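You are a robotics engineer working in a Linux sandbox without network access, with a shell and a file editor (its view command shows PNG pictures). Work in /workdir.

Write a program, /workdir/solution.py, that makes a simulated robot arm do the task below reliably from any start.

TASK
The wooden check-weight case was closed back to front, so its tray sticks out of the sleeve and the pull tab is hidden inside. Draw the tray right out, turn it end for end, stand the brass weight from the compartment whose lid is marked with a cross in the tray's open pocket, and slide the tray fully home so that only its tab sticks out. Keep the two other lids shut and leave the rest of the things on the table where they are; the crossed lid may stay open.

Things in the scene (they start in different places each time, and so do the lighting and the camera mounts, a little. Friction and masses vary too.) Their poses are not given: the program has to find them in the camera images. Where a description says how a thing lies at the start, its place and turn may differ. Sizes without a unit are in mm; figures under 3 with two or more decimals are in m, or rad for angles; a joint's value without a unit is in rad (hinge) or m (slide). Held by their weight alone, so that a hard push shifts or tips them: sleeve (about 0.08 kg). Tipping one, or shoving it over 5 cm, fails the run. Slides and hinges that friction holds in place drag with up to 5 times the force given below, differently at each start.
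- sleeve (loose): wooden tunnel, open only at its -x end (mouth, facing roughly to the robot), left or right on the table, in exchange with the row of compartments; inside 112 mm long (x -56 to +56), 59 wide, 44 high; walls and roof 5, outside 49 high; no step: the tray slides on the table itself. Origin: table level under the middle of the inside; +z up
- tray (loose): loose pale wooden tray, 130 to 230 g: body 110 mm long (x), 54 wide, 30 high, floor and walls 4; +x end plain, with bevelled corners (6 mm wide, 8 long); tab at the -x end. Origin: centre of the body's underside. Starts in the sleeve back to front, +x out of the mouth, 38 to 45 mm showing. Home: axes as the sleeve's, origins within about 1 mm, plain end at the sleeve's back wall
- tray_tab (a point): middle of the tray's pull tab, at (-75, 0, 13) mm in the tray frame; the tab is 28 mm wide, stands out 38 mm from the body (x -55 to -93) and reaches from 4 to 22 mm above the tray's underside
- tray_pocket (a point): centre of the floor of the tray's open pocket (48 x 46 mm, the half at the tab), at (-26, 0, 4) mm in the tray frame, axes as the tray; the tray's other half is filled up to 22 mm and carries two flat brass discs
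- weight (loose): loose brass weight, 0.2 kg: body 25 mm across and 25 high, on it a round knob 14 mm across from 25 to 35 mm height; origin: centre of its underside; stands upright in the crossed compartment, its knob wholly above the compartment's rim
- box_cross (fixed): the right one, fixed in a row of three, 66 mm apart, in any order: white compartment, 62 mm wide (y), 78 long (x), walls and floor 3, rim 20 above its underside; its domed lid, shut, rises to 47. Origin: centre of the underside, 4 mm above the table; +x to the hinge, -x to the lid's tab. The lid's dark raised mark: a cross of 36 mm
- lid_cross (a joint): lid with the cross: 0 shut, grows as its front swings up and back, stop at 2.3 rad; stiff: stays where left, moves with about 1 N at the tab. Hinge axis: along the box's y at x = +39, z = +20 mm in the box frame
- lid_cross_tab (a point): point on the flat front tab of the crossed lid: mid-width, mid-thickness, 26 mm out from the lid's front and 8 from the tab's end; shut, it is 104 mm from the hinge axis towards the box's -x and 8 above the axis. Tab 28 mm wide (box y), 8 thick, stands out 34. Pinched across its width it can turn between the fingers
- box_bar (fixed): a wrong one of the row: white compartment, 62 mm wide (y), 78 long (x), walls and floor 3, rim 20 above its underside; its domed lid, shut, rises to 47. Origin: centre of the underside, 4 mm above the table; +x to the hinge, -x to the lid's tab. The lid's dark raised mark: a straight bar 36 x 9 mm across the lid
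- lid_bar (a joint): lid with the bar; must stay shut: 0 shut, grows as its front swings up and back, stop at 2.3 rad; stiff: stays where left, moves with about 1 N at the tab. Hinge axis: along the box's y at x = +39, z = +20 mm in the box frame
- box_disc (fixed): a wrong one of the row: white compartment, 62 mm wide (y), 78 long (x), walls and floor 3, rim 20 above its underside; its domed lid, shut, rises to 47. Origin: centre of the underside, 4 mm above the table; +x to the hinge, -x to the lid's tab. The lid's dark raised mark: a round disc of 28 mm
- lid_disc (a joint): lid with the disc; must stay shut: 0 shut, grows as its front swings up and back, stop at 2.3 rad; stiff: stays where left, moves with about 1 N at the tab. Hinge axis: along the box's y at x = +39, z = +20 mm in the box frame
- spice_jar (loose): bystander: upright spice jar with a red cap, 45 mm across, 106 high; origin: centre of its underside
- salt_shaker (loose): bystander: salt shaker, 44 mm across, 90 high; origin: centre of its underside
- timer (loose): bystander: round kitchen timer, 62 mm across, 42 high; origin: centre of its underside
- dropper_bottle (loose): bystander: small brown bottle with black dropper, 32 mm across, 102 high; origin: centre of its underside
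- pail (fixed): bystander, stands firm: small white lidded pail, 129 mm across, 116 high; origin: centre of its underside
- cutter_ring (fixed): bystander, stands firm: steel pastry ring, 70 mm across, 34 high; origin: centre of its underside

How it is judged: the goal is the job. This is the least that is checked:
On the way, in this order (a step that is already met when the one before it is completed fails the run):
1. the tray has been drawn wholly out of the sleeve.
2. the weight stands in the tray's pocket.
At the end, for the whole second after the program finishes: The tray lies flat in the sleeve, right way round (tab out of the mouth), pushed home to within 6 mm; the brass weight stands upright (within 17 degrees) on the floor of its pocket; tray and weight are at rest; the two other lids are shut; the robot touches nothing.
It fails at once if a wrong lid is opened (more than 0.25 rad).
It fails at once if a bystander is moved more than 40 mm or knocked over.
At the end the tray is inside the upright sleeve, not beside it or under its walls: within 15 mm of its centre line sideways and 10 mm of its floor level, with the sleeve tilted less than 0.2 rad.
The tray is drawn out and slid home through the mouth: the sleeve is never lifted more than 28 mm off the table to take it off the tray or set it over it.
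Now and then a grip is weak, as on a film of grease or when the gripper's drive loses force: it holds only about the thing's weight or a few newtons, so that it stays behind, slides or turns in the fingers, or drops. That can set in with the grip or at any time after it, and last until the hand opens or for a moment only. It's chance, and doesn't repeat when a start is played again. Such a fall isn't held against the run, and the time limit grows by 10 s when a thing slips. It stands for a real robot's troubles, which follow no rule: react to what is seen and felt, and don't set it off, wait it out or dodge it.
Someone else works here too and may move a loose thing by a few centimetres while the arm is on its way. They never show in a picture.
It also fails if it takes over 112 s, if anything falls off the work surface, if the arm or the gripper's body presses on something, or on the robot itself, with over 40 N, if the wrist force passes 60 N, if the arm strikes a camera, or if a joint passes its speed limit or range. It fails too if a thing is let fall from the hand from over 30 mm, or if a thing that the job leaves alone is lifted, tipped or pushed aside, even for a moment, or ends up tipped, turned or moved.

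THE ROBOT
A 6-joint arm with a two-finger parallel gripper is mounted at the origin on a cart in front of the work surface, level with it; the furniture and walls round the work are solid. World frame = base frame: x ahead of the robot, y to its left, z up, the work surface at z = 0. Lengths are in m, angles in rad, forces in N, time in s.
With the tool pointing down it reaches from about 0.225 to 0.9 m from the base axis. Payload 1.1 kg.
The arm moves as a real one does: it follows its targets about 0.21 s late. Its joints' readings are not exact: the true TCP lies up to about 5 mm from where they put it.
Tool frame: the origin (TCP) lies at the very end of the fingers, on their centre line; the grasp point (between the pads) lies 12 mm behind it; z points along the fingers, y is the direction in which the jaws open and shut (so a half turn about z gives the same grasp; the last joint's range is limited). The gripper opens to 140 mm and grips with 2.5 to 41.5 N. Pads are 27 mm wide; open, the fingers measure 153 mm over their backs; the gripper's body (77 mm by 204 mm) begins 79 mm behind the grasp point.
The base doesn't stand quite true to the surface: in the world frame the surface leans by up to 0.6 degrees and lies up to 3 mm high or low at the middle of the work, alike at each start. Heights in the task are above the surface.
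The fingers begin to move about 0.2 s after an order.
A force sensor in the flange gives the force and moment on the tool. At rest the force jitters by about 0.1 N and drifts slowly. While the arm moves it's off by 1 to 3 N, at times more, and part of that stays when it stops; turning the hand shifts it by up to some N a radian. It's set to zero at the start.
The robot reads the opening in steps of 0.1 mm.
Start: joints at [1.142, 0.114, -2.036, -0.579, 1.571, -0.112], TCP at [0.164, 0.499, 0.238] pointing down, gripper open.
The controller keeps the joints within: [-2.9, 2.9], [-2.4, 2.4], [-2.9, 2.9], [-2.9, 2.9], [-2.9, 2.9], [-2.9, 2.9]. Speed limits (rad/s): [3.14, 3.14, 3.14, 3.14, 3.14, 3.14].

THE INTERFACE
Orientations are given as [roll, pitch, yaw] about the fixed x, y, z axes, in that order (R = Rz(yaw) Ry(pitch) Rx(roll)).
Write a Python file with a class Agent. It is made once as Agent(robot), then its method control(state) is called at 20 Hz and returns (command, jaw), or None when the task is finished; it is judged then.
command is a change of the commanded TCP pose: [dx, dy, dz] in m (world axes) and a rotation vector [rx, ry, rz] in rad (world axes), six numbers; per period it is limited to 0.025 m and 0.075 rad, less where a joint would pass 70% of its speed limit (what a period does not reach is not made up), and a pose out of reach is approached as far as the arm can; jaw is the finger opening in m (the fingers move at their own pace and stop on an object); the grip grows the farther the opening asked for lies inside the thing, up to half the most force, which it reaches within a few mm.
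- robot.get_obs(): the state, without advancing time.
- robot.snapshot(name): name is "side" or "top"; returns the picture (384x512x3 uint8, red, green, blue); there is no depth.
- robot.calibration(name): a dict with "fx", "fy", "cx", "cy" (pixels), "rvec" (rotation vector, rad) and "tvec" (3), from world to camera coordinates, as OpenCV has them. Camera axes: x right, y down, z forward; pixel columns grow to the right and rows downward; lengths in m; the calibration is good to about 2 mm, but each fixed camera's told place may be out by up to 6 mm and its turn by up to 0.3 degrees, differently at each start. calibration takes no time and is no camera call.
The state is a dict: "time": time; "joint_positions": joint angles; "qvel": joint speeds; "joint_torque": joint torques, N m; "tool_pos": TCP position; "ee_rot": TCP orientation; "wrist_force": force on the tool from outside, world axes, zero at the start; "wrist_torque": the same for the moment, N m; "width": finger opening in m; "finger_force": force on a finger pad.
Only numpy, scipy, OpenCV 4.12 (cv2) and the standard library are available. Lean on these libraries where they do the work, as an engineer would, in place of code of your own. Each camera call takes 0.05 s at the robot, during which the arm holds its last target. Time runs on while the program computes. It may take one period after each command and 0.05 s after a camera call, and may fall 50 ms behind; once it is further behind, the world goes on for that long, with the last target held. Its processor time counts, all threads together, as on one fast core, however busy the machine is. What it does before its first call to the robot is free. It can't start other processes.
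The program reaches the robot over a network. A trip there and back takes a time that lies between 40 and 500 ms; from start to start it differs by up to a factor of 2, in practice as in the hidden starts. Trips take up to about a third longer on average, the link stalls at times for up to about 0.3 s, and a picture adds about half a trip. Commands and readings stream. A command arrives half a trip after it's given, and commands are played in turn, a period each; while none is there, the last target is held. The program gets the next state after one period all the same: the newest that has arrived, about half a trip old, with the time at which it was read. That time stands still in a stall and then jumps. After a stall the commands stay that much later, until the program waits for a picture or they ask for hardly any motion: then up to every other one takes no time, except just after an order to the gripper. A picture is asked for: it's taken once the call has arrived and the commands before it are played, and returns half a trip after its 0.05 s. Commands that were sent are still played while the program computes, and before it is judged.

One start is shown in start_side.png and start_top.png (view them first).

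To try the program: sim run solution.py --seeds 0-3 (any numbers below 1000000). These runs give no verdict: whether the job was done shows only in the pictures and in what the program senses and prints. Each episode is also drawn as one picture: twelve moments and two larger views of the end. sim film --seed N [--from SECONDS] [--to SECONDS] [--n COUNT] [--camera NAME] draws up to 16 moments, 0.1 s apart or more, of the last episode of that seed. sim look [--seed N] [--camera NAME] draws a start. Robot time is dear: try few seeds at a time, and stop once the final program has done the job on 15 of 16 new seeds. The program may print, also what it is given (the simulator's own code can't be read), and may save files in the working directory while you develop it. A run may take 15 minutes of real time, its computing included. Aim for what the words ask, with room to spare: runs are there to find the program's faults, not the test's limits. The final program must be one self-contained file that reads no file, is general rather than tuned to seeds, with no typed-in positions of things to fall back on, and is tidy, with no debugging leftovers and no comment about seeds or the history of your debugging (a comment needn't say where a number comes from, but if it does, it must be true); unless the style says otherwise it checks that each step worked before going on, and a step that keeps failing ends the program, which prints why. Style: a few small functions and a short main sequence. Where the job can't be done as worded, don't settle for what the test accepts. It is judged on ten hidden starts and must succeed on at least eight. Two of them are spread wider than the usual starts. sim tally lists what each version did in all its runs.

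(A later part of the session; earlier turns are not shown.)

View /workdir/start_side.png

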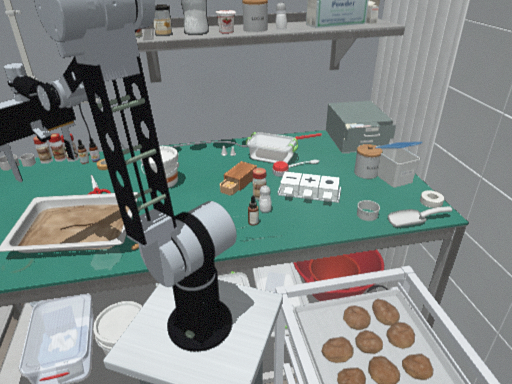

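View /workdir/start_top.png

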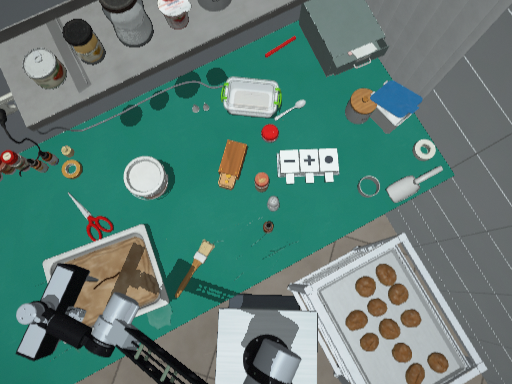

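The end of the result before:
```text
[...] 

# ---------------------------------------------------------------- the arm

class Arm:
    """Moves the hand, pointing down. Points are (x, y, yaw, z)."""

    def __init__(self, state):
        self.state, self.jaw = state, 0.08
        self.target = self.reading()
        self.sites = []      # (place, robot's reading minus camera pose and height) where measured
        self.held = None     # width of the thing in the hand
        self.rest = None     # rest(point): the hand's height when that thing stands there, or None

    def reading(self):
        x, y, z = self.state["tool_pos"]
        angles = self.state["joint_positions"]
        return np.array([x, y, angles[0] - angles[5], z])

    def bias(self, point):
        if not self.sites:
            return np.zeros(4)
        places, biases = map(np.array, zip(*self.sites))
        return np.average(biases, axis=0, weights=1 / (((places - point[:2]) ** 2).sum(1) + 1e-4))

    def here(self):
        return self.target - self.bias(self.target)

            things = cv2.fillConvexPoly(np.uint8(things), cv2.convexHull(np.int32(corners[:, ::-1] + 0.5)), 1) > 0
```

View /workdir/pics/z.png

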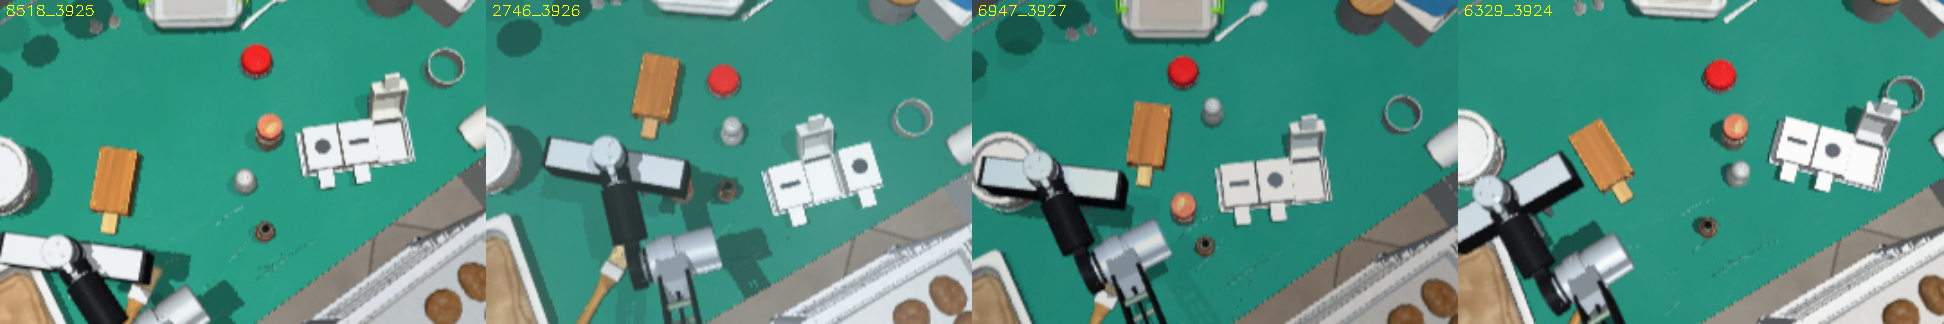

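```bash
cd /workdir && cat -n solution.py | sed -n 1,420p
```

```bash
cd /workdir && cat -n solution.py | sed -n 421,900p; cat ends.py; cat dbg.py
```

```text
     1	"""Turn the tray of the check-weight case round, load the brass weight and close the case.
     2	
     3	Things are located in the top camera by fitting their outlines. A pose is (x, y, yaw) as that
     4	camera sees it, and heights are above the table; Arm converts both to the robot's own readings.
     5	Whatever takes time is a generator that yields one command per period.
     6	"""
     7	from itertools import product
     8	
     9	import cv2
    10	import numpy as np
    11	from scipy import ndimage, optimize, special
    12	from scipy.sparse import coo_array, csgraph
    13	from scipy.spatial.transform import Rotation
    14	
    15	
    16	class Failure(Exception):
    17	    """The job cannot go on; the message says why."""
    18	
    19	
    20	class Mishap(Exception):
    21	    """One attempt at a step went wrong; the step is looked at and tried again."""
    22	
    23	
    24	# ---------------------------------------------------------------- shapes and poses
    25	
    26	def prism(outline, z0, z1):
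    27	    """Corners (m) of an upright convex prism given in mm."""
    28	    return np.array([(x, y, z) for x, y in outline for z in (z0, z1)]) / 1000
    29	
    30	
    31	def block(x0, x1, half_width, z0, z1):
    32	    return prism(product((x0, x1), (-half_width, half_width)), z0, z1)
    33	
    34	
    35	def cylinder(radius, z0, z1):
    36	    turns = np.arange(12) * np.pi / 6
    37	    return prism(radius * np.c_[np.cos(turns), np.sin(turns)], z0, z1)
    38	
    39	
    40	SLEEVE = [block(-56, 61, 34.5, 0, 49)]
    41	TRAY = [prism([(-55, -27), (47, -27), (55, -21), (55, 21), (47, 27), (-55, 27)], 0, 30),
    42	        block(-93, -55, 14, 4, 22)]
    43	MOUTH, NOSE, TAIL, POCKET, TRAY_TAB = -0.056, 0.055, -0.093, -0.026, -0.077
    44	WEIGHT = [cylinder(12.5, 0, 25), cylinder(7, 25, 35)]
    45	LID = [block(-39, 39, 31, 24, 51), block(-73, -39, 14, 28, 36)]
    46	CROSS = [block(-18, 18, 4.5, 51, 52), block(-4.5, 4.5, 18, 51, 52)]
    47	ROW_BASE = [block(-39, 39, 97, 4, 24), block(-43, 43, 105, 0, 4)]
    48	SLOTS = (-0.066, 0.0, 0.066)
    49	HINGE, LID_TAB = np.array([0.039, 0, 0.024]), np.array([-0.065, 0, 0.032])
    50	BOX_FLOOR, POCKET_FLOOR = 0.007, 0.004
    51	
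    52	SHOULDER, UPPER_ARM, FOREARM, WRIST, SIDEWAYS, TOOL = 0.2455, 0.4368, 0.3802, 0.1538, 0.0587, 0.233
    53	PLATE_HEIGHT, PLATE_HALF_WIDTH = 0.194, 0.022     # the light plate on top of the gripper's body
    54	SHOW_YAW = 0.25      # shows that plate askew to the pixel grid, so that its edges average out
    55	MIN_REACH = 0.30     # nearer than this the elbow is almost folded
    56	MOST_TURN = 2.1      # that the last joint can make in one grip
    57	FIRM = 14.0          # N on a pad; a sound grip gives about 20
    58	KNOB_WIDTH = 0.0125  # as the fingers read it when they squeeze the round knob
    59	
    60	# Heights of the finger tips. The low ones keep the gripper's body above the bystanders.
    61	TRAVEL, TRAY_GRIP, TAB_GRIP, TRAY_LIFT = 0.15, 0.016, 0.0155, 0.005
    62	KNOB_GRIP = 0.027                     # above the weight's underside
    63	WEIGHT_CARRY = KNOB_GRIP + 0.036      # just clears the tray's rim
    64	
    65	
    66	def wrap(angle, period=2 * np.pi):
    67	    return (angle + period / 2) % period - period / 2
    68	
    69	
    70	def shift(pose, x, y=0.0, turn=0.0):
    71	    """The pose at (x, y, turn) in the frame of another; arrays broadcast."""
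    72	    px, py, yaw = np.moveaxis(np.asarray(pose), -1, 0)
    73	    c, s = np.cos(yaw), np.sin(yaw)
    74	    return np.stack(np.broadcast_arrays(px + c * x - s * y, py + s * x + c * y, yaw + turn), -1)
    75	
    76	
    77	def relative(pose, frame):
    78	    dx, dy, turn = pose - frame
    79	    return np.r_[shift([0, 0, -frame[2]], dx, dy)[:2], wrap(turn)]
    80	
    81	
    82	def place(parts, pose, level=0.0):
    83	    return [np.c_[shift(pose, p[:, 0], p[:, 1])[:, :2], p[:, 2] + level] for p in parts]
    84	
    85	
    86	def swing(points, angle):
    87	    """Points of a shut lid, with the lid opened by an angle."""
    88	    return Rotation.from_rotvec([0, angle, 0]).apply(points - HINGE) + HINGE
    89	
    90	
    91	def row_parts(row, slots=SLOTS):
    92	    return [p for y in slots for p in place(LID, shift(row, 0, y))] + place(ROW_BASE, row)
    93	
    94	
    95	def joints(x, y, yaw, z):
    96	    """Joints 1, 2, 3, 4 and 6 with the tool pointing down."""
    97	    reach = np.sqrt(x ** 2 + y ** 2 - SIDEWAYS ** 2)
    98	    out, up = reach - WRIST, z + TOOL - SHOULDER
    99	    base = np.arctan2(y, x) - np.arctan2(SIDEWAYS, reach)
   100	    bend = np.arccos(np.clip((out ** 2 + up ** 2 - UPPER_ARM ** 2 - FOREARM ** 2)
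   101	                             / (2 * UPPER_ARM * FOREARM), -1, 1))
   102	    lean = np.arctan2(out, up) - np.arctan2(FOREARM * np.sin(bend), UPPER_ARM + FOREARM * np.cos(bend))
   103	    return np.array([base, lean, -bend, np.pi / 2 - lean - bend, base - yaw])
   104	
   105	
   106	def arm_parts(pose, z):
   107	    """Convex parts that enclose the arm, to tell what it hides from the camera."""
   108	    base, lean = joints(*pose, z)[:2]
   109	    elbow = (UPPER_ARM * np.sin(lean), 0.04, SHOULDER + UPPER_ARM * np.cos(lean))
   110	    wrist = (np.hypot(*pose[:2]) - WRIST, 0.01, z + TOOL)
   111	    links = [np.vstack([block(-55, 55, 95, -50, 50) + elbow, block(-40, 40, 70, -40, 40) + end])
   112	             for end in (wrist, (0, 0.02, SHOULDER))]
   113	    return (place([block(-28, 28, 108, 90, 205), block(-30, 30, 50, -30, 90)], pose, z)
   114	            + place([block(-180, 30, 30, 200, 285)], (*pose[:2], base), z) + place(links, (0, 0, base)))
   115	
   116	
   117	# ---------------------------------------------------------------- vision
   118	
   119	class View:
   120	    """A top picture. Its colour maps run from -1 (table) over 0 (can't tell) to +1 (thing)."""
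   121	
   122	    def __init__(self, image, calibration, arm=()):
   123	        self.cal = calibration
   124	        self.rotation = cv2.Rodrigues(np.asarray(calibration["rvec"], float))[0]
   125	        self.red, self.green, blue = red, green, blue = cv2.split(image.astype(np.float32))
   126	        greenness = (green - red) / (green + red + 20)
   127	        self.bare = (greenness > 0.17) & (green > 0.9 * blue)
   128	        patches = cv2.morphologyEx(np.uint8(self.bare), cv2.MORPH_OPEN, np.ones((7, 7)))
   129	        self.table = cv2.fillConvexPoly(0 * patches, cv2.convexHull(cv2.findNonZero(patches)), 1)
   130	        self.solid = np.clip((0.17 - greenness) / 0.12, -1, 1)
   131	        self.warm = (((red - blue) / (red + blue + 20) > 0.14) & (green > 0.4 * red)
   132	                     & (cv2.dilate(self.table, None, iterations=25) > 0))     # the tray may overhang
   133	        self.wood = np.where(cv2.dilate(np.uint8(self.warm), None), np.clip(1 - greenness / 0.1, -1, 1),
   134	                             np.minimum(self.solid, 0))
   135	        self.wood[(self.table == 0) & ~self.warm] = -1
   136	        self.yellow = (np.minimum(red, green) - blue) / (green + blue + 20)
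   137	        self.hidden = self.mask(arm, 3)
   138	
   139	    def project(self, points):
   140	        q = points @ self.rotation.T + np.ravel(self.cal["tvec"])
   141	        return (q[..., :2] / q[..., 2:] * [self.cal["fx"], self.cal["fy"]]
   142	                + [self.cal["cx"], self.cal["cy"]]).astype(np.float32)
   143	
   144	    def sample(self, colour, xy, z):
   145	        """A colour map at a 2-D array of places on the level z."""
   146	        uv = self.project(np.dstack([xy[..., :2], np.full(xy.shape[:2], z)]))
   147	        return cv2.remap(np.float32(colour), uv, None, cv2.INTER_LINEAR)
   148	
   149	    def darkness(self):
   150	        """How much darker each pixel is than its surroundings: picks out the lids' marks."""
   151	        return 1 - self.green / (ndimage.grey_closing(self.green, 13) + 1)
   152	
   153	    def mask(self, parts, grow=0):
   154	        """The pixels that convex parts cover, and those up to `grow` pixels from them."""
   155	        mask = np.zeros(self.red.shape, np.uint8)
   156	        for part in parts:
   157	            cv2.fillConvexPoly(mask, np.int32(16 * cv2.convexHull(self.project(part))), 1, shift=4)
   158	        return cv2.dilate(mask, None, iterations=grow) > 0
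   159	
   160	    def cover(self, parts, pixels):
   161	        """How far each pixel (row, column) is covered by convex parts, smoothly from 0 to 1."""
   162	        depth = []
   163	        for part in parts:
   164	            hull = cv2.convexHull(self.project(part)[:, ::-1].copy())[:, 0].astype(float)
   165	            inward = (np.roll(hull, -1, 0) - hull) @ [[0, 1], [-1, 0]]
   166	            inward /= np.linalg.norm(inward, axis=1, keepdims=True) + 1e-9
   167	            depth.append((inward @ pixels.T - (inward * hull).sum(1, keepdims=True)).min(0))
   168	        return np.minimum(special.expit(3 * np.array(depth)).sum(0), 1)
   169	
   170	    def search(self, colour, parts, yaws, near, radius, level=0.0, cell=0.003):
   171	        """Coarse pose of a thing by template matching, and its score (1 is a perfect match)."""
   172	        half = int(np.linalg.norm(np.vstack(parts)[:, :2], axis=1).max() / cell) + 5
   173	        reach = half + int(radius / cell)
   174	        offsets = cell * (np.moveaxis(np.indices((2 * reach + 1,) * 2), 0, -1) - reach)
   175	        plan = self.sample(colour, near[:2] + offsets, level + 0.7 * parts[0][:, 2].max())
   176	        allowed = np.uint8(np.linalg.norm(offsets, axis=2) < radius)
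   177	        best = (None, -np.inf)
   178	        for yaw in yaws:
   179	            shape = np.zeros((2 * half + 1,) * 2, np.float32)
   180	            for part in place(parts, (0, 0, yaw)):
   181	                cv2.fillConvexPoly(shape, cv2.convexHull(np.int32(part[:, 1::-1] / cell + half + 0.5)), 1)
   182	            border = cv2.dilate(shape, None, iterations=4) - shape
   183	            score = cv2.filter2D(plan, -1, shape) - cv2.filter2D(np.maximum(plan, 0), -1, 1.5 * border)
   184	            _, top, _, (j, i) = cv2.minMaxLoc(score / shape.sum(), allowed)
   185	            if top > best[1]:
   186	                best = (np.r_[near[:2] + offsets[i, j], yaw], top)
   187	        return best
   188	
   189	    def fit(self, colour, model, guess):
   190	        """Refine poses so that the outline of model(poses) follows a colour map."""
   191	        guess = np.atleast_2d(guess)
   192	        unit = np.array([0.003, 0.003, 0.05])
   193	        pixels = np.argwhere(self.mask(model(guess), 4))
   194	        seen = colour[tuple(pixels.T)]
   195	
   196	        def poses(x):
   197	            return guess + unit * (x.reshape(-1, 3) - 10)
   198	
   199	        def misfit(x):
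   200	            return np.r_[seen * (self.cover(model(poses(x)), pixels) - (seen > 0)), 0.1 * (x - 10)]
   201	
   202	        return poses(optimize.least_squares(misfit, np.full(guess.size, 10.0), diff_step=0.003,
   203	                                            ftol=1e-4, max_nfev=20).x)
   204	
   205	
   206	WORK_MIDDLE, WORK_RADIUS = np.array([0.5, 0.0]), 0.42     # searched at the start
   207	
   208	
   209	def find_sleeve(view, last=None):
   210	    """Rough pose of the sleeve; `last` is where it was last seen."""
   211	    near, radius = (WORK_MIDDLE, WORK_RADIUS) if last is None else (last, 0.08)
   212	    sleeve, score = view.search(view.wood, SLEEVE, np.arange(-1.0, 1.01, 0.1), near, radius)
   213	    if score < 0.35:
   214	        raise Failure("the sleeve is not to be seen")
   215	    return sleeve
   216	
   217	
   218	def find_case(view, last=None):
   219	    """Poses of the sleeve and of the tray, which at first is in the sleeve and later may be out."""
   220	    sleeve = find_sleeve(view, last)
   221	    outside = view.wood * ~view.mask(place(SLEEVE, sleeve), 1)
   222	    tray, score = view.search(outside, TRAY, sleeve[2] + np.array([0, np.pi]), shift(sleeve, -0.06), 0.075)
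   223	    if last is not None:
   224	        loose, match = view.search(outside, TRAY, np.arange(48) * np.pi / 24, shift(sleeve, -0.13),
   225	                                   0.26, cell=0.004)
   226	        if match > max(score, 0.45):
   227	            tray, score = loose, match
   228	    if score < 0.04:
   229	        raise Failure("the tray is not to be seen")
   230	    return view.fit(view.wood, lambda p: place(SLEEVE, p[0]) + place(TRAY, p[1]), [sleeve, tray])
   231	
   232	
   233	def find_row(view):
   234	    """Pose of the row of compartments, and the crossed one's place along it."""
   235	    row, score = view.search(view.solid, row_parts((0, 0, 0)), np.arange(-0.9, 0.91, 0.06),
   236	                             WORK_MIDDLE, WORK_RADIUS, cell=0.004)
   237	    row = view.fit(view.solid, lambda p: row_parts(p[0]), row)[0]
   238	    spots = np.array([[13, -13, 9, 9, -9, -9], [0, 0, 9, -9, 9, -9]]) / 1000   # two arms, four gaps
   239	    dark = view.sample(view.darkness(), shift(row, spots[0], spots[1] + np.c_[list(SLOTS)]), 0.052)
   240	    crossed = dark[:, :2].mean(1) - dark[:, 2:].mean(1)
   241	    if score < 0.6 or crossed.max() < 0.2:
   242	        raise Failure("the crossed compartment is not to be seen")
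   243	    return row, SLOTS[crossed.argmax()]
   244	
   245	
   246	def find_lid_angle(view, first, row, slot):
   247	    """The crossed lid's angle, from its outline over what was bare table at first, and its mark."""
   248	    angles = np.arange(0, 2.31, 0.03)
   249	    box, rest = shift(row, 0, slot), row_parts(row, [y for y in SLOTS if y != slot])
   250	    lids = [place([swing(p, a) for p in LID], box) for a in angles]
   251	    telling = (first.solid < 0.5) | view.mask(lids[0])
   252	    pixels = np.argwhere(view.mask(sum(lids, []), 1) & telling & ~view.mask(rest))
   253	    solid, dark = view.solid[tuple(pixels.T)], view.darkness()
   254	    scores = []
   255	    for angle, lid in zip(angles, lids):
   256	        mark = view.mask(place([swing(p, angle) for p in CROSS], box))
   257	        scores.append(view.cover(lid, pixels) @ solid + 4 * (angle < 1.2) * (dark[mark] - 0.25).sum())
   258	    return angles[np.argmax(scores)]
   259	
   260	
   261	def find_weight(view, near, radius, level, others=False):
   262	    """Pose of the weight standing on a level, or None. `others` masks things of like colour."""
   263	    white = np.median(view.yellow[(abs(view.red - view.green) < 15) & (view.green > 150)])
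   264	    brass = np.where(others, -1, np.clip((view.yellow - white - 0.045) / 0.035, -1, 1))
   265	    weight, score = view.search(brass, WEIGHT, [0], near, radius, level, cell=0.002)
   266	    return view.fit(brass, lambda p: place(WEIGHT, p[0], level), weight)[0] if score > 0.3 else None
   267	
   268	
   269	def find_hand(view, pose, z):
   270	    """Where the camera sees the hand, from the ends and the near edge of its light plate."""
   271	    def edge(profile):      # where the plate, lit or shaded, gives way to the black body or the table
   272	        return steps[np.argmax(profile < 72)]
   273	
   274	    steps = np.arange(0, 0.05, 0.00025)
   275	    wings = np.r_[-0.078:-0.055:0.001, 0.055:0.078:0.001][:, None]
   276	    x = PLATE_HALF_WIDTH - edge(view.sample(view.red, shift(pose, -steps, wings), z + PLATE_HEIGHT).mean(0))
   277	    across = x + np.r_[-0.012:0.012:0.001][:, None]
   278	    left, right = (edge(view.sample(view.red, shift(pose, across, side * (0.07 + steps)),
   279	                                    z + PLATE_HEIGHT).mean(0)) for side in (1, -1))
   280	    if abs(left + right - 0.053) > 0.007 or abs(x) > 0.018:
   281	        raise Failure("the hand is not to be made out in the picture")
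   282	    return shift(pose, x, (left - right) / 2)
   283	
   284	
   285	# ---------------------------------------------------------------- free space
   286	
   287	class Map:
   288	    """Where the table is bare. What the arm hides is kept from earlier pictures."""
   289	    CELL, CORNER = 0.004, np.array([0.15, -0.55])
   290	    CELLS = CORNER + CELL * np.moveaxis(np.indices((180, 280)), 0, -1)
   291	
   292	    def __init__(self, view, case):
   293	        self.table = view.sample(view.table, self.CELLS, 0) > 0.5
   294	        self.to_edge = self.distances(self.table)
   295	        self.bare = np.zeros_like(self.table)
   296	        self.update(view, case)
   297	
   298	    def distances(self, free):
   299	        return self.CELL * (ndimage.distance_transform_edt(free) - ndimage.distance_transform_edt(~free))
   300	
   301	    def update(self, view, case):
   302	        bare = view.sample(view.bare | view.mask(case, 2), self.CELLS, 0) > 0.5
   303	        self.bare = bare | (self.bare & (view.sample(view.hidden, self.CELLS, 0) > 0))
   304	
   305	    def clearance(self, sleeve=None):
   306	        """Distance to the nearest thing on the table, without the tray; the sleeve counts if given."""
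   307	        things = ndimage.binary_opening(~self.bare & (self.to_edge > 0.006), np.ones((2, 2)))
   308	        if sleeve is not None:
   309	            corners = (place(SLEEVE, sleeve)[0][:, :2] - self.CORNER) / self.CELL
   310	            things = cv2.fillConvexPoly(np.uint8(things), cv2.convexHull(np.int32(corners[:, ::-1] + 0.5)), 1) > 0
   311	        return self.distances(~things)
   312	
   313	    def at(self, field, xy):
   314	        index = np.moveaxis((xy[..., :2] - self.CORNER) / self.CELL, -1, 0)
   315	        return ndimage.map_coordinates(field, index, order=1, mode="nearest")
   316	
   317	    def route(self, start, end, sleeve):
   318	        """A short way that keeps away from things and from the table's edge, or None if too narrow."""
   319	        clearance, reach = self.clearance(sleeve), np.linalg.norm(self.CELLS, axis=2) - MIN_REACH
   320	        room = np.minimum.reduce([clearance, self.to_edge + 0.02, reach + 0.05]).ravel()
   321	        cost = 1 + np.exp(np.minimum((0.05 - room) / 0.008, 12))
   322	        number = np.arange(room.size).reshape(self.bare.shape)
   323	        tails = np.tile(number[:-1, 1:-1].ravel(), 4)
   324	        steps = np.repeat([[0, 1], [1, -1], [1, 0], [1, 1]], len(tails) // 4, axis=0)
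   325	        heads = tails + steps @ [number.shape[1], 1]
   326	        graph = coo_array((np.hypot(*steps.T) * (cost[tails] + cost[heads]), (tails, heads)),
   327	                          shape=(room.size,) * 2)
   328	        first, last = (number[tuple(np.int32((p[:2] - self.CORNER) / self.CELL + 0.5))] for p in (start, end))
   329	        following = csgraph.dijkstra(graph, False, last, return_predecessors=True)[1]
   330	        way = [first]
   331	        while way[-1] != last:
   332	            way.append(following[way[-1]])
   333	        if room[way[6:-6]].min(initial=1) < 0.028:
   334	            return None
   335	        return cv2.approxPolyDP(np.float32(self.CELLS.reshape(-1, 2)[way]), 0.004, False)[:, 0]
   336	
   337	
   338	def glide(start, end):
   339	    """Tray poses from one to another, turning about the middle of its length; arrays broadcast."""
   340	    middle = (NOSE + TAIL) / 2
   341	    start, change = shift(start, middle), shift(end, middle) - shift(start, middle)
   342	    change[..., 2] = wrap(change[..., 2])
   343	    return shift(start + np.linspace(0, change, 12), -middle)
   344	
   345	
   346	def tray_room(space, poses, sleeve=None):
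   347	    """The least gap between the tray, with the fingers round it, and anything else."""
   348	    outline = np.array(list(product((-55, -35, -15, 5, 25, 47), (-27, 27))) + [(55, 0)]
   349	                       + list(product((-93, -74), (-14, 14))) + list(product((-12, 30), (-36, 36)))) / 1000
   350	    room = space.clearance()
   351	    if sleeve is not None:       # brushing past the sleeve does no harm
   352	        room = np.minimum(room, space.clearance(sleeve) + 0.008)
   353	    return space.at(room, shift(poses[..., None, :], *outline.T)).min(-1)
   354	
   355	
   356	def drawn_out(sleeve):
   357	    return shift(sleeve, MOUTH + TAIL - 0.012, 0, np.pi)
   358	
   359	
   360	def lined_up(sleeve):
   361	    return shift(sleeve, MOUTH - NOSE - 0.016)
   362	
   363	
   364	def folding(poses):
   365	    """A cost that soars where a grip on the tray would be too near the robot."""
   366	    reach = np.minimum(*(np.linalg.norm(shift(poses, x)[..., :2], axis=-1) for x in (-0.017, 0.038)))
   367	    return np.exp((MIN_REACH - 0.005 - reach) / 0.004)
   368	
   369	
   370	def turning_place(space, start, sleeve):
   371	    """Where to put the tray down half turned, and the least room on the way there and to the mouth."""
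   372	    grid = np.meshgrid(np.r_[-0.24:0.0:0.012], np.r_[-0.216:0.217:0.012], [-np.pi / 2, np.pi / 2])
   373	    places = shift(sleeve, *(a.ravel() for a in grid))
   374	    places = places[(space.at(space.to_edge, places) > 0.045)
   375	                    & (np.hypot(places[:, 0], places[:, 1]) > MIN_REACH + 0.015)
   376	                    & (abs(wrap(places[:, 2] - start[2])) < MOST_TURN)]
   377	    poses = np.concatenate([glide(start, places), glide(places, lined_up(sleeve))])
   378	    room = tray_room(space, poses, sleeve)
   379	    overhang = special.expit((0.03 - space.at(space.to_edge, poses)) / 0.01)
   380	    crowding = np.exp(-np.maximum(room, -0.005) / 0.008) + folding(poses)
   381	    best = np.argmin((crowding + 0.3 * overhang).mean(0) + np.exp((0.002 - room[len(room) // 2]) / 0.004)
   382	                     + 0.2 * np.linalg.norm((places - lined_up(sleeve))[:, :2], axis=1))
   383	    return places[best], room[1:, best].min()
   384	
   385	
   386	def free_heading(space, sleeve):
   387	    """The sleeve's pose; if something lies in the tray's way, the least swivel that clears it."""
   388	    side, turn = np.meshgrid(np.arange(-3, 4) * 0.005, np.arange(-9, 10) * 0.05)
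   389	    poses = shift(sleeve, 0, side, turn)
   390	    room = space.at(space.clearance(), shift(poses[:, :, None], np.r_[-0.19:0.04:0.01])).min(2)
   391	    effort = 0.25 * ((turn != 0) | (side != 0)) + 2.5 * abs(turn) + 20 * abs(side)
   392	    cost = np.exp((0.038 - room) / 0.008) + folding(drawn_out(poses)) + effort
   393	    choices = [(i, cost[i].argmin()) for i in cost.min(1).argsort()[:5]]
   394	    choices = [poses[choice] for choice in choices if room[choice] > 0.035]
   395	    if not choices:
   396	        raise Failure("there is no room to draw the tray out")
   397	    return next((p for p in choices if turning_place(space, drawn_out(p), p)[1] > 0.008), choices[0])
   398	
   399	
   400	# ---------------------------------------------------------------- the arm
   401	
   402	class Arm:
   403	    """Moves the hand, pointing down. Points are (x, y, yaw, z)."""
   404	
   405	    def __init__(self, state):
   406	        self.state, self.jaw = state, 0.08
   407	        self.target = self.reading()
   408	        self.sites = []      # (place, robot's reading minus camera pose and height) where measured
   409	        self.held = None     # width of the thing in the hand
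   410	        self.rest = None     # rest(point): the hand's height when that thing stands there, or None
   411	
   412	    def reading(self):
   413	        x, y, z = self.state["tool_pos"]
   414	        angles = self.state["joint_positions"]
   415	        return np.array([x, y, angles[0] - angles[5], z])
   416	
   417	    def bias(self, point):
   418	        if not self.sites:
   419	            return np.zeros(4)
   420	        places, biases = map(np.array, zip(*self.sites))
```

```text
   421	        return np.average(biases, axis=0, weights=1 / (((places - point[:2]) ** 2).sum(1) + 1e-4))
   422	
   423	    def here(self):
   424	        return self.target - self.bias(self.target)
   425	
   426	    def holding(self):
   427	        return self.held is not None and abs(self.state["width"] - self.held) < 0.004
   428	
   429	    def step(self, target):
   430	        """One period. Breaks off if the grip is lost, or weakens where the thing can be put down."""
   431	        dx, dy, turn, dz = target - self.target
   432	        self.target = target
   433	        yield np.array([dx, dy, dz, 0, 0, turn])
   434	        if self.held and not self.holding():
   435	            raise Mishap("the grip slipped")
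   436	        if self.held and self.state["finger_force"] < FIRM and self.rest(self.here()) is not None:
   437	            raise Mishap("the grip went weak")
   438	
   439	    def wait(self, seconds, done=lambda: False):
   440	        for _ in range(round(seconds * 20)):
   441	            if done():
   442	                return
   443	            yield from self.step(self.target)
   444	
   445	    def settle(self):
   446	        tolerance = [0.0015, 0.0015, 0.006, 0.0012]
   447	        yield from self.wait(1.4, lambda: np.all(abs(self.reading() - self.target) < tolerance))
   448	
   449	    def move(self, *points, speed=0.35):
   450	        """Follow straight lines through the points, well within the joints' speeds."""
   451	        knots = np.array([self.target] + [p + self.bias(p) for p in np.array(points)])
   452	        path = np.vstack([np.linspace(a, b, 20) for a, b in zip(knots, knots[1:])])
   453	        angles = joints(*path.T)
   454	        if not np.all(abs(angles) < 2.89):
   455	            raise Failure("a move is out of the joints' range")
   456	        spans = np.maximum.reduce([np.linalg.norm(np.diff(path[:, [0, 1, 3]], axis=0), axis=1) / speed,
   457	                                   abs(np.diff(path[:, 2])) / 1.4, abs(np.diff(angles)).max(0) / 1.8])
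   458	        times = np.r_[0, np.cumsum(spans + 1e-9)]
   459	        ticks = np.linspace(0, times[-1], int(times[-1] * 20) + 2)
   460	        for tick in ndimage.uniform_filter1d(np.pad(ticks, 2, "edge"), 5, mode="nearest")[1:]:
   461	            yield from self.step(np.array([np.interp(tick, times, column) for column in path.T]))
   462	
   463	    def lift(self, z, speed=0.3):
   464	        yield from self.move(np.r_[self.here()[:3], z], speed=speed)
   465	
   466	    def travel(self, pose):
   467	        """Go to above a pose, over everything on the table."""
   468	        if self.here()[3] < TRAVEL - 0.005:
   469	            yield from self.lift(TRAVEL)
   470	        yield from self.move(np.r_[pose, TRAVEL])
   471	
   472	    def feel_down(self, z, lead=0.002):
   473	        """Creep down, at most to z. Returns the reading's height where something is met, or None.
   474	
   475	        The arm is stiff, so its target never gets more than `lead` ahead of the newest reading."""
   476	        yield from self.settle()
   477	        pressing = self.reading()[3] > self.target[3] + 0.002
   478	        forces = []
   479	        for _ in range(4):
   480	            forces.append(self.state["wrist_force"][2])
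   481	            yield from self.step(self.target)
   482	        floor = z + self.bias(self.target)[3]
   483	        for _ in range(180):
   484	            height = self.reading()[3]
   485	            if pressing or self.state["wrist_force"][2] > np.mean(forces) + 3:
   486	                yield from self.step(np.r_[self.target[:3], height + 0.0005])
   487	                return height
   488	            if height < floor + 0.001:
   489	                break
   490	            lower = max(self.target[3] - lead / 8, height - lead, floor)
   491	            yield from self.step(np.r_[self.target[:3], min(lower, self.target[3])])
   492	        return None
   493	
   494	    def grip(self, width, rest=lambda point: point[3]):
   495	        """Close on a thing of known width and check that it is there."""
   496	        def gripped():
   497	            return abs(self.state["width"] - width) < 0.003 and self.state["finger_force"] > FIRM
   498	
   499	        yield from self.settle()
   500	        self.jaw = width - 0.008
   501	        yield from self.wait(1.6, gripped)
   502	        yield from self.wait(0.2)
   503	        if not gripped():
   504	            raise Mishap("the fingers did not get a firm grip")
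   505	        self.held, self.rest = self.state["width"], rest
   506	
   507	    def release(self, play=0.016):
   508	        self.held = None
   509	        self.jaw = self.state["width"] + play
   510	        yield from self.wait(1.4, lambda: self.state["width"] > self.jaw - play / 2)
   511	
   512	    def put_down(self):
   513	        """Let go; what is still in the hand is first stood on what lies below it."""
   514	        rest = self.rest(self.here()) if self.holding() else None
   515	        self.held = None
   516	        if rest is not None and self.here()[3] > rest + 0.001:
   517	            yield from self.lift(min(self.here()[3], rest + 0.004), 0.1)
   518	            yield from self.feel_down(rest)
   519	        yield from self.release()
   520	
   521	
   522	def hand_yaw(pose, end=None):
   523	    """The yaw that grips across a pose and leaves the last joint most room on the way to another."""
   524	    end = pose if end is None else end
   525	    middle = (joints(*pose, 0)[0] + joints(*end, 0)[0] - wrap(end[2] - pose[2])) / 2
   526	    return middle + wrap(pose[2] - middle, np.pi)
   527	
   528	
   529	# ---------------------------------------------------------------- the job
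   530	
   531	class Job:
   532	    def __init__(self, robot, arm):
   533	        self.robot, self.arm = robot, arm
   534	        self.first = self.case_view = self.picture()
   535	        self.sleeve, self.tray = find_case(self.first)
   536	        self.row, self.slot = find_row(self.first)
   537	        self.box = shift(self.row, 0, self.slot)
   538	        self.space = Map(self.first, self.case_parts())
   539	        self.lid, self.loaded = 0.0, False
   540	        self.weight, self.level = None, BOX_FLOOR     # where the weight stands, and on what height
   541	        self.in_hand = None                           # the tray's pose in the hand's frame
   542	        self.lost_at = None                           # where the last attempt left what it held
   543	
   544	    # -- looking
   545	
   546	    def picture(self):
   547	        here = self.arm.here()
   548	        return View(self.robot.snapshot("top"), self.robot.calibration("top"), arm_parts(here[:3], here[3]))
   549	
   550	    def case_parts(self):
   551	        return place(SLEEVE, self.sleeve) + place(TRAY, self.tray)
   552	
   553	    def case_has_moved(self, now):
   554	        """Is the wood that a picture shows no longer where it was when the case was located?"""
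   555	        before = self.case_view
   556	        changed = ((now.bare & before.warm) | (now.warm & before.bare)) & ~before.hidden
   557	        return cv2.erode(np.uint8(changed & now.mask(self.case_parts(), 12)), np.ones((2, 2))).sum() > 5
   558	
   559	    def look(self, parts, then):
   560	        """Take a picture from where the arm hides none of the parts, on the way to the pose `then`."""
   561	        if self.lost_at is not None:
   562	            parts = parts + place([cylinder(90, 0, 30)], self.lost_at)
   563	        x, y = np.mgrid[0.28:0.62:0.03, -0.39:0.4:0.03].reshape(2, -1)
   564	        spots = np.c_[x, y, np.full_like(x, then[2])]
   565	        spots = spots[(np.hypot(x, y) > MIN_REACH) & (abs(joints(*spots.T, TRAVEL)[4]) < 2.8)]
   566	        detour = sum(np.linalg.norm(spots[:, :2] - p[:2], axis=1) for p in (self.arm.here(), then))
   567	        wanted, best = self.first.mask(parts, 2), (np.inf, None)
   568	        for spot in spots[detour.argsort()]:
   569	            hidden = np.count_nonzero(self.first.mask(arm_parts(spot, TRAVEL)) & wanted)
   570	            if hidden < best[0]:
   571	                best = (hidden, spot)
   572	            if hidden == 0:
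   573	                break
   574	        yield from self.arm.travel(best[1])
   575	        yield from self.arm.wait(0.15)
   576	        return self.picture()
   577	
   578	    def look_at_case(self):
   579	        yaw = hand_yaw(self.tray, self.sleeve if self.tray_turn() < MOST_TURN else None)
   580	        self.case_view = yield from self.look(self.case_parts(), np.r_[self.tray[:2], yaw])
   581	        self.sleeve, self.tray = find_case(self.case_view, self.sleeve)
   582	        self.space.update(self.case_view, self.case_parts())
   583	
   584	    def look_at_box(self):
   585	        view = yield from self.look(place([block(-75, 110, 31, 24, 100)], self.box), self.box)
   586	        self.lid = find_lid_angle(view, self.first, self.row, self.slot)
   587	        self.weight, self.level = find_weight(view, self.box, 0.03, BOX_FLOOR), BOX_FLOOR
   588	        self.space.update(view, self.case_parts())
   589	        if self.case_has_moved(view):
   590	            yield from self.look_at_case()
   591	
   592	    def look_for_weight(self):
   593	        """See the case again and, unless the weight was set down in it, find where that has got to."""
   594	        yield from self.look_at_case()
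   595	        if self.loaded:
   596	            return
   597	        view, (x, y, _) = self.case_view, relative(self.lost_at, self.tray)
   598	        wood = ndimage.binary_dilation(self.first.warm) | view.mask(self.case_parts(), 1)
   599	        weight = find_weight(view, self.lost_at, 0.1, 0.0, wood)
   600	        if weight is not None and abs(relative(weight, self.box)[:2]).max() > 0.04:
   601	            self.weight, self.level = weight, 0.0
   602	        elif weight is None and np.hypot(x - POCKET, y) < 0.03:     # in the pocket? A grip will tell
   603	            self.weight, self.level = shift(self.tray, POCKET), POCKET_FLOOR
   604	        else:
   605	            yield from self.look_at_box()
   606	
   607	    # -- where the job stands
   608	
   609	    def depth(self, along):
   610	        """How far a point on the tray's axis is inside the sleeve; -1 if it is beside the opening."""
   611	        x, y, _ = relative(shift(self.tray, along), self.sleeve)
   612	        return x - MOUTH if abs(y) < 0.03 else -1
   613	
   614	    def tray_turn(self):
   615	        return abs(wrap(self.tray[2] - self.sleeve[2]))
   616	
   617	    def tray_is_out(self):
   618	        return self.depth(TAIL) < 0 and self.tray_turn() < MOST_TURN
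   619	
   620	    def tray_is_entered(self):
   621	        return self.depth(NOSE) > 0.035 and self.tray_turn() < 0.2
   622	
   623	    def tray_is_home(self):
   624	        return self.depth(TAIL) > TAIL - MOUTH - 0.002 and self.tray_turn() < 0.4
   625	
   626	    # -- handling
   627	
   628	    def calibrate(self, pose, z):
   629	        """Tie the camera to the arm over a surface of known height: see the hand, then touch down."""
   630	        arm = self.arm
   631	        arm.jaw = 0.0
   632	        yield from arm.travel(pose)
   633	        yield from arm.lift(z + 0.03)
   634	        yield from arm.settle()
   635	        view = self.picture()
   636	        yield from arm.wait(0.05)
   637	        arm.target = reading = arm.reading()
   638	        if not arm.sites and self.case_has_moved(view):
   639	            raise Mishap("the case has been moved")
   640	        bias = np.r_[reading[:3] - find_hand(view, reading[:3], reading[3]), arm.bias(reading)[3]]
   641	        arm.sites.append((pose[:2], bias))
   642	        yield from arm.move(np.r_[pose, z + 0.005], speed=0.1)
   643	        height = yield from arm.feel_down(z - 0.012)
   644	        if height is None:
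   645	            arm.sites.pop()
   646	            raise Mishap("no surface was felt where one was seen")
   647	        bias[3] = height - z
   648	
   649	    def grip_tray(self, pose, z, width, rest):
   650	        self.in_hand = relative(self.tray, pose)
   651	        self.arm.jaw = width + 0.022
   652	        yield from self.arm.travel(pose)
   653	        yield from self.arm.lift(0.06)
   654	        if self.case_has_moved(self.picture()):
   655	            raise Mishap("the case has been moved")
   656	        yield from self.arm.move(np.r_[pose, z], speed=0.12)
   657	        yield from self.arm.grip(width, rest)
   658	
   659	    def pick_tray(self, along, end):
   660	        """Grip the tray's body at a point of its axis, with the wrist ready for the way to `end`."""
   661	        pose = shift(self.tray, along)
   662	        pose[2] = hand_yaw(pose, shift(end, along))
   663	        yield from self.grip_tray(pose, TRAY_GRIP, 0.054, self.tray_rest)
   664	        yield from self.arm.lift(TRAY_GRIP + TRAY_LIFT, 0.08)
   665	
   666	    def carry_tray(self, poses, speed):
   667	        """Move the tray through poses of its own, at the present height."""
   668	        here = self.arm.here()
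   669	        points = shift(np.array(poses), *relative(np.zeros(3), self.in_hand))
   670	        points[:, 2] = np.unwrap(np.r_[here[2], points[:, 2]])[1:]
   671	        try:
   672	            yield from self.arm.move(*[np.r_[p, here[3]] for p in points], speed=speed)
   673	        finally:
   674	            self.tray = shift(self.arm.here()[:3], *self.in_hand)
   675	
   676	    def swing_tray(self, end):
   677	        """Take the tray to a pose just above the table, or over the top of things that are in the way."""
   678	        way = glide(self.tray, end)
   679	        high = self.tray_turn() > 0.3 and tray_room(self.space, way, self.sleeve)[1:-1].min() < 0.003
   680	        if high:
   681	            yield from self.arm.lift(TRAVEL, 0.15)
   682	        yield from self.carry_tray(way, 0.15)
   683	        if high:
   684	            yield from self.arm.settle()
   685	            yield from self.arm.lift(TRAY_GRIP + TRAY_LIFT, 0.15)
   686	
   687	    def swivel_case(self, heading):
   688	        """Turn the sleeve on the spot by the tray inside it, going further by the play between them."""
   689	        along, play = relative(self.tray, self.sleeve)[0], 0.06 * np.sign(heading[2] - self.sleeve[2])
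   690	        self.sleeve = heading
   691	        for turn in (play, 0):
   692	            yield from self.carry_tray([shift(shift(heading, 0, 0, turn), along, 0, np.pi)], 0.05)
   693	            yield from self.arm.wait(0.3)
   694	
   695	    def tray_rest(self, point):
   696	        """The hand's height with the tray standing below it, or None over the edge or high up."""
   697	        inside = self.space.at(self.space.to_edge, shift(point[None, :3], *self.in_hand))[0]
   698	        return TRAY_GRIP if inside > 0.025 and point[3] < 0.03 else None
   699	
   700	    def weight_rest(self, point):
   701	        """The hand's height with the weight standing below it, or None over rims and other things."""
   702	        if np.hypot(*(point[:2] - self.weight[:2])) < 0.003:
   703	            return self.level + KNOB_GRIP
   704	        x, y, _ = relative(point[:3], self.tray)
   705	        beside_tray = abs(y) > 0.06 or not TAIL - 0.03 < x < NOSE + 0.03
   706	        room = np.minimum(self.space.clearance(self.sleeve), self.space.to_edge)
   707	        return KNOB_GRIP if beside_tray and self.space.at(room, point[None])[0] > 0.03 else None
   708	
   709	    # -- steps
   710	
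   711	    def touch_sleeve(self):
   712	        yield from self.calibrate(np.r_[self.sleeve[:2], SHOW_YAW], 0.049)
   713	
   714	    def touch_lid(self):
   715	        yield from self.calibrate(shift(self.box, -0.058), 0.036)
   716	
   717	    def draw_tray(self):
   718	        """Draw the tray out and put it down turned half way: the wrist cannot do it all at once."""
   719	        heading = self.sleeve
   720	        if self.depth(TAIL) > 0.07:      # so little shows that the sleeve gives the better direction
   721	            self.tray = shift(np.r_[shift(self.tray, NOSE)[:2], heading[2] + np.pi], -NOSE)
   722	            heading = free_heading(self.space, heading)
   723	        clear = drawn_out(heading) if self.depth(TAIL) > -0.004 else self.tray
   724	        across, _ = turning_place(self.space, clear, heading)
   725	        yield from self.pick_tray(max(0, self.depth(0) + 0.02), across)
   726	        if not np.allclose(heading, self.sleeve):
   727	            yield from self.swivel_case(heading)
   728	        yield from self.carry_tray([clear], 0.08)
   729	        yield from self.swing_tray(across)
   730	        yield from self.arm.put_down()
   731	
   732	    def enter_tray(self):
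   733	        """Turn the tray the rest of the way and start its plain end into the sleeve."""
   734	        yield from self.pick_tray(-0.017, lined_up(self.sleeve))
   735	        yield from self.swing_tray(lined_up(self.sleeve))
   736	        view, held = self.picture(), place(TRAY, self.tray, TRAY_LIFT)
   737	        self.sleeve = view.fit(view.wood, lambda p: place(SLEEVE, p[0]) + held,
   738	                               find_sleeve(view, self.sleeve))[0]
   739	        yield from self.carry_tray([lined_up(self.sleeve), shift(self.sleeve, MOUTH - NOSE + 0.047)], 0.05)
   740	        yield from self.arm.put_down()
   741	
   742	    def open_lid(self):
   743	        """Pinch the tab and lead it round the hinge; it turns between the fingers."""
   744	        arm, arc = self.arm, []
   745	        for angle in np.linspace(self.lid, 2.05, 24):
   746	            x, _, z = swing(LID_TAB, angle)
   747	            arc.append(np.r_[shift(self.box, x), z - 0.004 - 0.004 * np.sin(angle)])
   748	        arm.jaw = 0.052
   749	        if np.hypot(*(arm.here() - arc[0])[:2]) > 0.02:
   750	            yield from arm.travel(arc[0][:3])
   751	        yield from arm.move(arc[0] + [0, 0, 0, 0.02], speed=0.2)
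   752	        yield from arm.wait(1.4, lambda: arm.state["width"] > 0.048)
   753	        yield from arm.move(arc[0], speed=0.12)
   754	        yield from arm.grip(0.028)
   755	        yield from arm.move(*arc, speed=0.09)
   756	        yield from arm.wait(0.3)
   757	        yield from arm.release()
   758	
   759	    def fetch_weight(self):
   760	        """Take the weight by its knob to the tray, low and round the bystanders where there is a way."""
   761	        arm, pocket = self.arm, shift(self.tray, POCKET)
   762	        start = shift(self.box, -0.085) if self.level == BOX_FLOOR else self.weight
   763	        way = self.space.route(start, pocket, self.sleeve)
   764	        arm.jaw = 0.032
   765	        yield from arm.travel(np.r_[self.weight[:2], self.box[2]])
   766	        yield from arm.lift(self.level + 0.038, 0.2)
   767	        if (yield from arm.feel_down(self.level + KNOB_GRIP, lead=0.004)) is not None:
   768	            raise Mishap("the fingers met something beside the knob")
   769	        yield from arm.grip(KNOB_WIDTH, self.weight_rest)
   770	        yield from arm.lift(WEIGHT_CARRY, 0.08)
   771	        if way is not None:
   772	            yaws = np.linspace(self.box[2], hand_yaw(pocket), len(way))
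   773	            yield from arm.move(*np.c_[way, yaws, np.full(len(way), WEIGHT_CARRY)], speed=0.2)
   774	
   775	    def load_weight(self):
   776	        arm, standing = self.arm, POCKET_FLOOR + KNOB_GRIP
   777	        if self.weight is None:
   778	            raise Failure("the weight is not to be seen standing anywhere")
   779	        yield from self.fetch_weight()
   780	        for _ in range(3):
   781	            pocket = np.r_[shift(self.tray, POCKET)[:2], hand_yaw(self.tray)]
   782	            if np.hypot(*(arm.here()[:2] - pocket[:2])) > 0.01:
   783	                yield from arm.travel(pocket)
   784	            yield from arm.move(np.r_[pocket, WEIGHT_CARRY], speed=0.15)
   785	            if not self.case_has_moved(self.picture()):
   786	                break
   787	            yield from self.look_at_case()
   788	        else:
   789	            raise Failure("the case keeps moving")
   790	        yield from arm.lift(standing + 0.005, 0.08)
   791	        yield from arm.feel_down(standing - 0.006)
   792	        if not -0.005 < arm.here()[3] - standing < 0.007:
   793	            raise Mishap("the weight did not meet the pocket's floor")
   794	        yield from arm.release(0.012)
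   795	        self.loaded = True
   796	
   797	    def push_home(self):
   798	        """Slide the tray in by its tab, a little further than home so that the sleeve gives way."""
   799	        way = [shift(self.sleeve, 0.006)]
   800	        if self.depth(NOSE) > 0.03:      # guided by the sleeve, which gives the better heading
   801	            self.tray = shift(np.r_[shift(self.tray, TRAY_TAB)[:2], self.sleeve[2]], -TRAY_TAB)
   802	        else:
   803	            way.insert(0, lined_up(self.sleeve))
   804	        tab = shift(self.tray, TRAY_TAB)
   805	        yield from self.grip_tray(np.r_[tab[:2], hand_yaw(tab)], TAB_GRIP, 0.028, self.tray_rest)
   806	        yield from self.carry_tray(way, 0.05)
   807	        yield from self.arm.wait(0.3)
   808	        yield from self.arm.release()
   809	
   810	    def achieve(self, what, act, look, done, tries=4):
   811	        """Act and look again until a step is seen to be done."""
   812	        arm = self.arm
   813	        for _ in range(tries):
   814	            why = "it is not seen to be done"
   815	            try:
   816	                yield from act()
   817	            except Mishap as mishap:
   818	                why, spot = str(mishap), arm.target if arm.holding() else arm.reading()
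   819	                self.lost_at = (spot - arm.bias(spot))[:3]
   820	                yield from arm.put_down()
   821	            yield from look()
   822	            self.lost_at = None
   823	            if done():
   824	                return
   825	            print(f"{what}: {why}")
   826	        raise Failure(f"{what} keeps failing: {why}")
   827	
   828	    def run(self):
   829	        case, box, achieve = self.look_at_case, self.look_at_box, self.achieve
   830	        yield from achieve("touching the sleeve", self.touch_sleeve, case, lambda: len(self.arm.sites) == 1)
   831	        yield from achieve("drawing the tray out", self.draw_tray, case, self.tray_is_out)
   832	        yield from achieve("turning the tray", self.enter_tray, case, self.tray_is_entered)
   833	        yield from achieve("touching the lid", self.touch_lid, lambda: (), lambda: len(self.arm.sites) == 2)
   834	        yield from achieve("opening the lid", self.open_lid, box, lambda: self.lid > 1.75)
   835	        yield from achieve("loading the weight", self.load_weight, self.look_for_weight, lambda: self.loaded)
   836	        yield from achieve("sliding the tray home", self.push_home, case, self.tray_is_home)
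   837	
   838	
   839	class Agent:
   840	    def __init__(self, robot):
   841	        self.robot, self.arm, self.commands = robot, None, None
   842	
   843	    def control(self, state):
   844	        try:
   845	            if self.arm is None:
   846	                self.arm = Arm(state)
   847	                self.commands = Job(self.robot, self.arm).run()
   848	            self.arm.state = state
   849	            return next(self.commands), self.arm.jaw
   850	        except StopIteration:
   851	            print("done")
   852	        except Failure as failure:
   853	            print(f"stopped: {failure}")
   854	        return None
from lg import *
T=[]
for i in sys.argv[1:]:
    P=pics(i);a=P[0][1];va=View(*P[0][1:3]);s,t=find_case(va);row,slot=find_row(va)
    out=P[-1][1].copy();h=P[-1][3];vb=View(*P[-1][1:3],arm_parts(h[:3],h[3]));s2,t2=find_case(vb,s)
    ign=va.mask(place(SLEEVE,s)+place(TRAY,t)+place(SLEEVE,s2)+place(TRAY,t2)+place([block(-75,125,33,0,130)],shift(row,0,slot)),2)|vb.mask(arm_parts(h[:3],h[3]),6)
    ch=((va.solid>.9)&(vb.solid<-.9)|(va.solid<-.9)&(vb.solid>.9))&~ign;ch[:,:170]=0;ch[270:]=0;ch[:100]=0
    out[ch]=(255,0,255);o=cv2.resize(out[100:280,130:400],None,fx=1.8,fy=1.8);cv2.putText(o,i,(5,15),0,.5,(255,255,0));T.append(o);print(i,'changed px',ch.sum(),'sleeve moved',(relative(s2,s)*1e3).round(0))
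while len(T)%4:T.append(0*T[0])
cv2.imwrite('pics/z.png',np.vstack([np.hstack(T[i:i+4]) for i in range(0,len(T),4)])[...,::-1])


# ---- development logging
import pickle, os, time
np.set_printoptions(precision=4, suppress=True, linewidth=170)
_L={'st':[],'pics':[]}; _A={}
def _now(): return _A['a'].arm.state['time']
def _save():
    pickle.dump(_L,open(f"/workdir/logs/{_L['id']}.pkl",'wb'))
_pic=Job.picture
def _picture(self):
    im,c=self.robot.snapshot('top'),self.robot.calibration('top')
    if 'id' not in _L: _L['id']='%d_%d'%(abs(c['tvec'][0])*1e5,os.getpid()); print('log',_L['id'])
    _L['pics'].append((_now(),im,c,self.arm.target.copy()))
    with open(f"/workdir/logs/{_L['id']}.pics",'ab') as f: pickle.dump(_L['pics'].pop(),f)
    h=self.arm.here()
    return View(im,c,arm_parts(h[:3],h[3]))
Job.picture=_picture
def _wrap(cls,name,after=None):
    f=getattr(cls,name)
    def g(self,*a,**k):
        t=_now()
        r=yield from f(self,*a,**k)
        print('%5.1f-%5.1f %s'%(t,_now(),name),after(self,r) if after else '')
        return r
    setattr(cls,name,g)
def _case(s,r): return 'sleeve %s tray %s rel %s'%(s.sleeve,s.tray,relative(s.tray,s.sleeve))
_lc=Job.look_at_case
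def _lc2(self):
    a,b=self.sleeve.copy(),self.tray.copy();t=_now()
    yield from _lc(self)
    print('%5.1f-%5.1f case'%(t,_now()),self.sleeve.round(3),'rel',relative(self.tray,self.sleeve),'dS',(relative(self.sleeve,a)*1e3).round(1),'dT',(relative(self.tray,b)*1e3).round(1),'dTw',((self.tray-b)[:2]*1e3).round(1))
Job.look_at_case=_lc2
_wrap(Job,'look_at_box',lambda s,r:'lid %.2f weight %s'%(s.lid,None if s.weight is None else relative(s.weight,s.box)))
_wrap(Job,'calibrate',lambda s,r:s.arm.sites[-1])
_wrap(Arm,'grip',lambda s,r:'w %.4f ff %.1f F %s at %s'%(s.state['width'],s.state['finger_force'],s.state['wrist_force'].round(1),s.here()))
_wrap(Arm,'feel_down',lambda s,r:'%s at %s'%(r,s.here()))
_mi=Mishap.__init__
def _minit(self,*a): print('   !! %.1f'%_now(),a,_A['a'].arm.state['width'],_A['a'].arm.state['finger_force']); _mi(self,*a)
Mishap.__init__=_minit
_ctl=Agent.control
def _control(self,st):
    _A['a']=self
    r=_ctl(self,st)
    if 'id' in _L:
        with open(f"/workdir/logs/{_L['id']}.st",'a') as f:
            f.write(' '.join('%.5f'%v for v in [st['time'],*self.arm.target,*self.arm.reading(),*st['wrist_force'],self.arm.jaw,st['width'],st['finger_force']])+'\n')
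    return r
Agent.control=_control
```

```bash
cd /workdir && cp solution.py solution_prev.py && python3 - <<'E'
s=open('solution.py').read()
s=s.replace('''            corners = (place(SLEEVE, sleeve)[0][:, :2] - self.CORNER) / self.CELL
            things = cv2.fillConvexPoly(np.uint8(things), cv2.convexHull(np.int32(corners[:, ::-1] + 0.5)), 1) > 0
''','''            corners = (place(SLEEVE, sleeve)[0][:, :2] - self.CORNER) / self.CELL
            outline = cv2.convexHull(np.int32(corners[:, ::-1] + 0.5))
            things = cv2.fillConvexPoly(np.uint8(things), outline, 1) > 0
''')
s=s.replace('def tray_room(space, poses, sleeve=None):','def tray_room(space, poses, sleeve):')
s=s.replace('''    room = space.clearance()
    if sleeve is not None:       # brushing past the sleeve does no harm
        room = np.minimum(room, space.clearance(sleeve) + 0.008)
''','''    room = np.minimum(space.clearance(), space.clearance(sleeve) + 0.008)     # it may brush the sleeve
''')
s=s.replace('''        def poses(x):
            return guess''','''        def poses(x):      # x is kept about 10, as the solver's difference step is relative to it
            return guess''')
open('solution.py','w').write(s)
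E
diff solution_prev.py solution.py; awk 'length>110' solution.py; python3 -m pyflakes solution.py 2>&1 | head; ls pics | wc -l; time sim run solution.py --seeds 400-407
```

```text
196c196
<         def poses(x):
---
>         def poses(x):      # x is kept about 10, as the solver's difference step is relative to it
310c310,311
<             things = cv2.fillConvexPoly(np.uint8(things), cv2.convexHull(np.int32(corners[:, ::-1] + 0.5)), 1) > 0
---
>             outline = cv2.convexHull(np.int32(corners[:, ::-1] + 0.5))
>             things = cv2.fillConvexPoly(np.uint8(things), outline, 1) > 0
346c347
< def tray_room(space, poses, sleeve=None):
---
> def tray_room(space, poses, sleeve):
350,352c351
<     room = space.clearance()
<     if sleeve is not None:       # brushing past the sleeve does no harm
<         room = np.minimum(room, space.clearance(sleeve) + 0.008)
---
>     room = np.minimum(space.clearance(), space.clearance(sleeve) + 0.008)     # it may brush the sleeve
49
seed 400: ran (72.29 s, 2.01 s of it while the program computed)
  peaks (forces smoothed over 0.04 s; joint_speed as a share of its limit): {'wrist_N': 14.73, 'joint_speed': 0.47}
  printed:
    done
seed 401: ran (70.36 s, 2.18 s of it while the program computed)
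  peaks (forces smoothed over 0.04 s; joint_speed as a share of its limit): {'wrist_N': 15.51, 'joint_speed': 0.48}
  printed:
    done
seed 402: ran (71.36 s, 2.15 s of it while the program computed)
  peaks (forces smoothed over 0.04 s; joint_speed as a share of its limit): {'wrist_N': 17.99, 'joint_speed': 0.49}
  printed:
    done
seed 403: ran (73.44 s, 2.04 s of it while the program computed)
  peaks (forces smoothed over 0.04 s; joint_speed as a share of its limit): {'wrist_N': 26.63, 'joint_speed': 0.54}
  printed:
    done
seed 404: ran (76.12 s, 2.33 s of it while the program computed)
  peaks (forces smoothed over 0.04 s; joint_speed as a share of its limit): {'wrist_N': 12.86, 'joint_speed': 0.53}
  printed:
    sliding the tray home: the grip went weak
    done
seed 405: ran (68.6 s, 2.02 s of it while the program computed)
  peaks (forces smoothed over 0.04 s; joint_speed as a share of its limit): {'wrist_N': 14.87, 'joint_speed': 0.52}
  printed:
    done
seed 406: ran (69.37 s, 2.12 s of it while the program computed)
  peaks (forces smoothed over 0.04 s; joint_speed as a share of its limit): {'wrist_N': 14.17, 'joint_speed': 0.5}
  printed:
    done
seed 407: ran (74.94 s, 2.27 s of it while the program computed)
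  peaks (forces smoothed over 0.04 s; joint_speed as a share of its limit): {'wrist_N': 15.91, 'joint_speed': 0.5}
  printed:
    sliding the tray home: the fingers did not get a firm grip
    done
seed 400 drawn, picture: /workdir/pics/film_58_400.png
seed 401 drawn, picture: /workdir/pics/film_58_401.png
seed 402 drawn, picture: /workdir/pics/film_58_402.png
seed 403 drawn, picture: /workdir/pics/film_58_403.png
seed 404 drawn, picture: /workdir/pics/film_58_404.png
seed 405 drawn, picture: /workdir/pics/film_58_405.png
seed 406 drawn, picture: /workdir/pics/film_58_406.png
seed 407 drawn, picture: /workdir/pics/film_58_407.png
8 run

real	2m59.796s
user	0m0.023s
sys	0m0.008s
```

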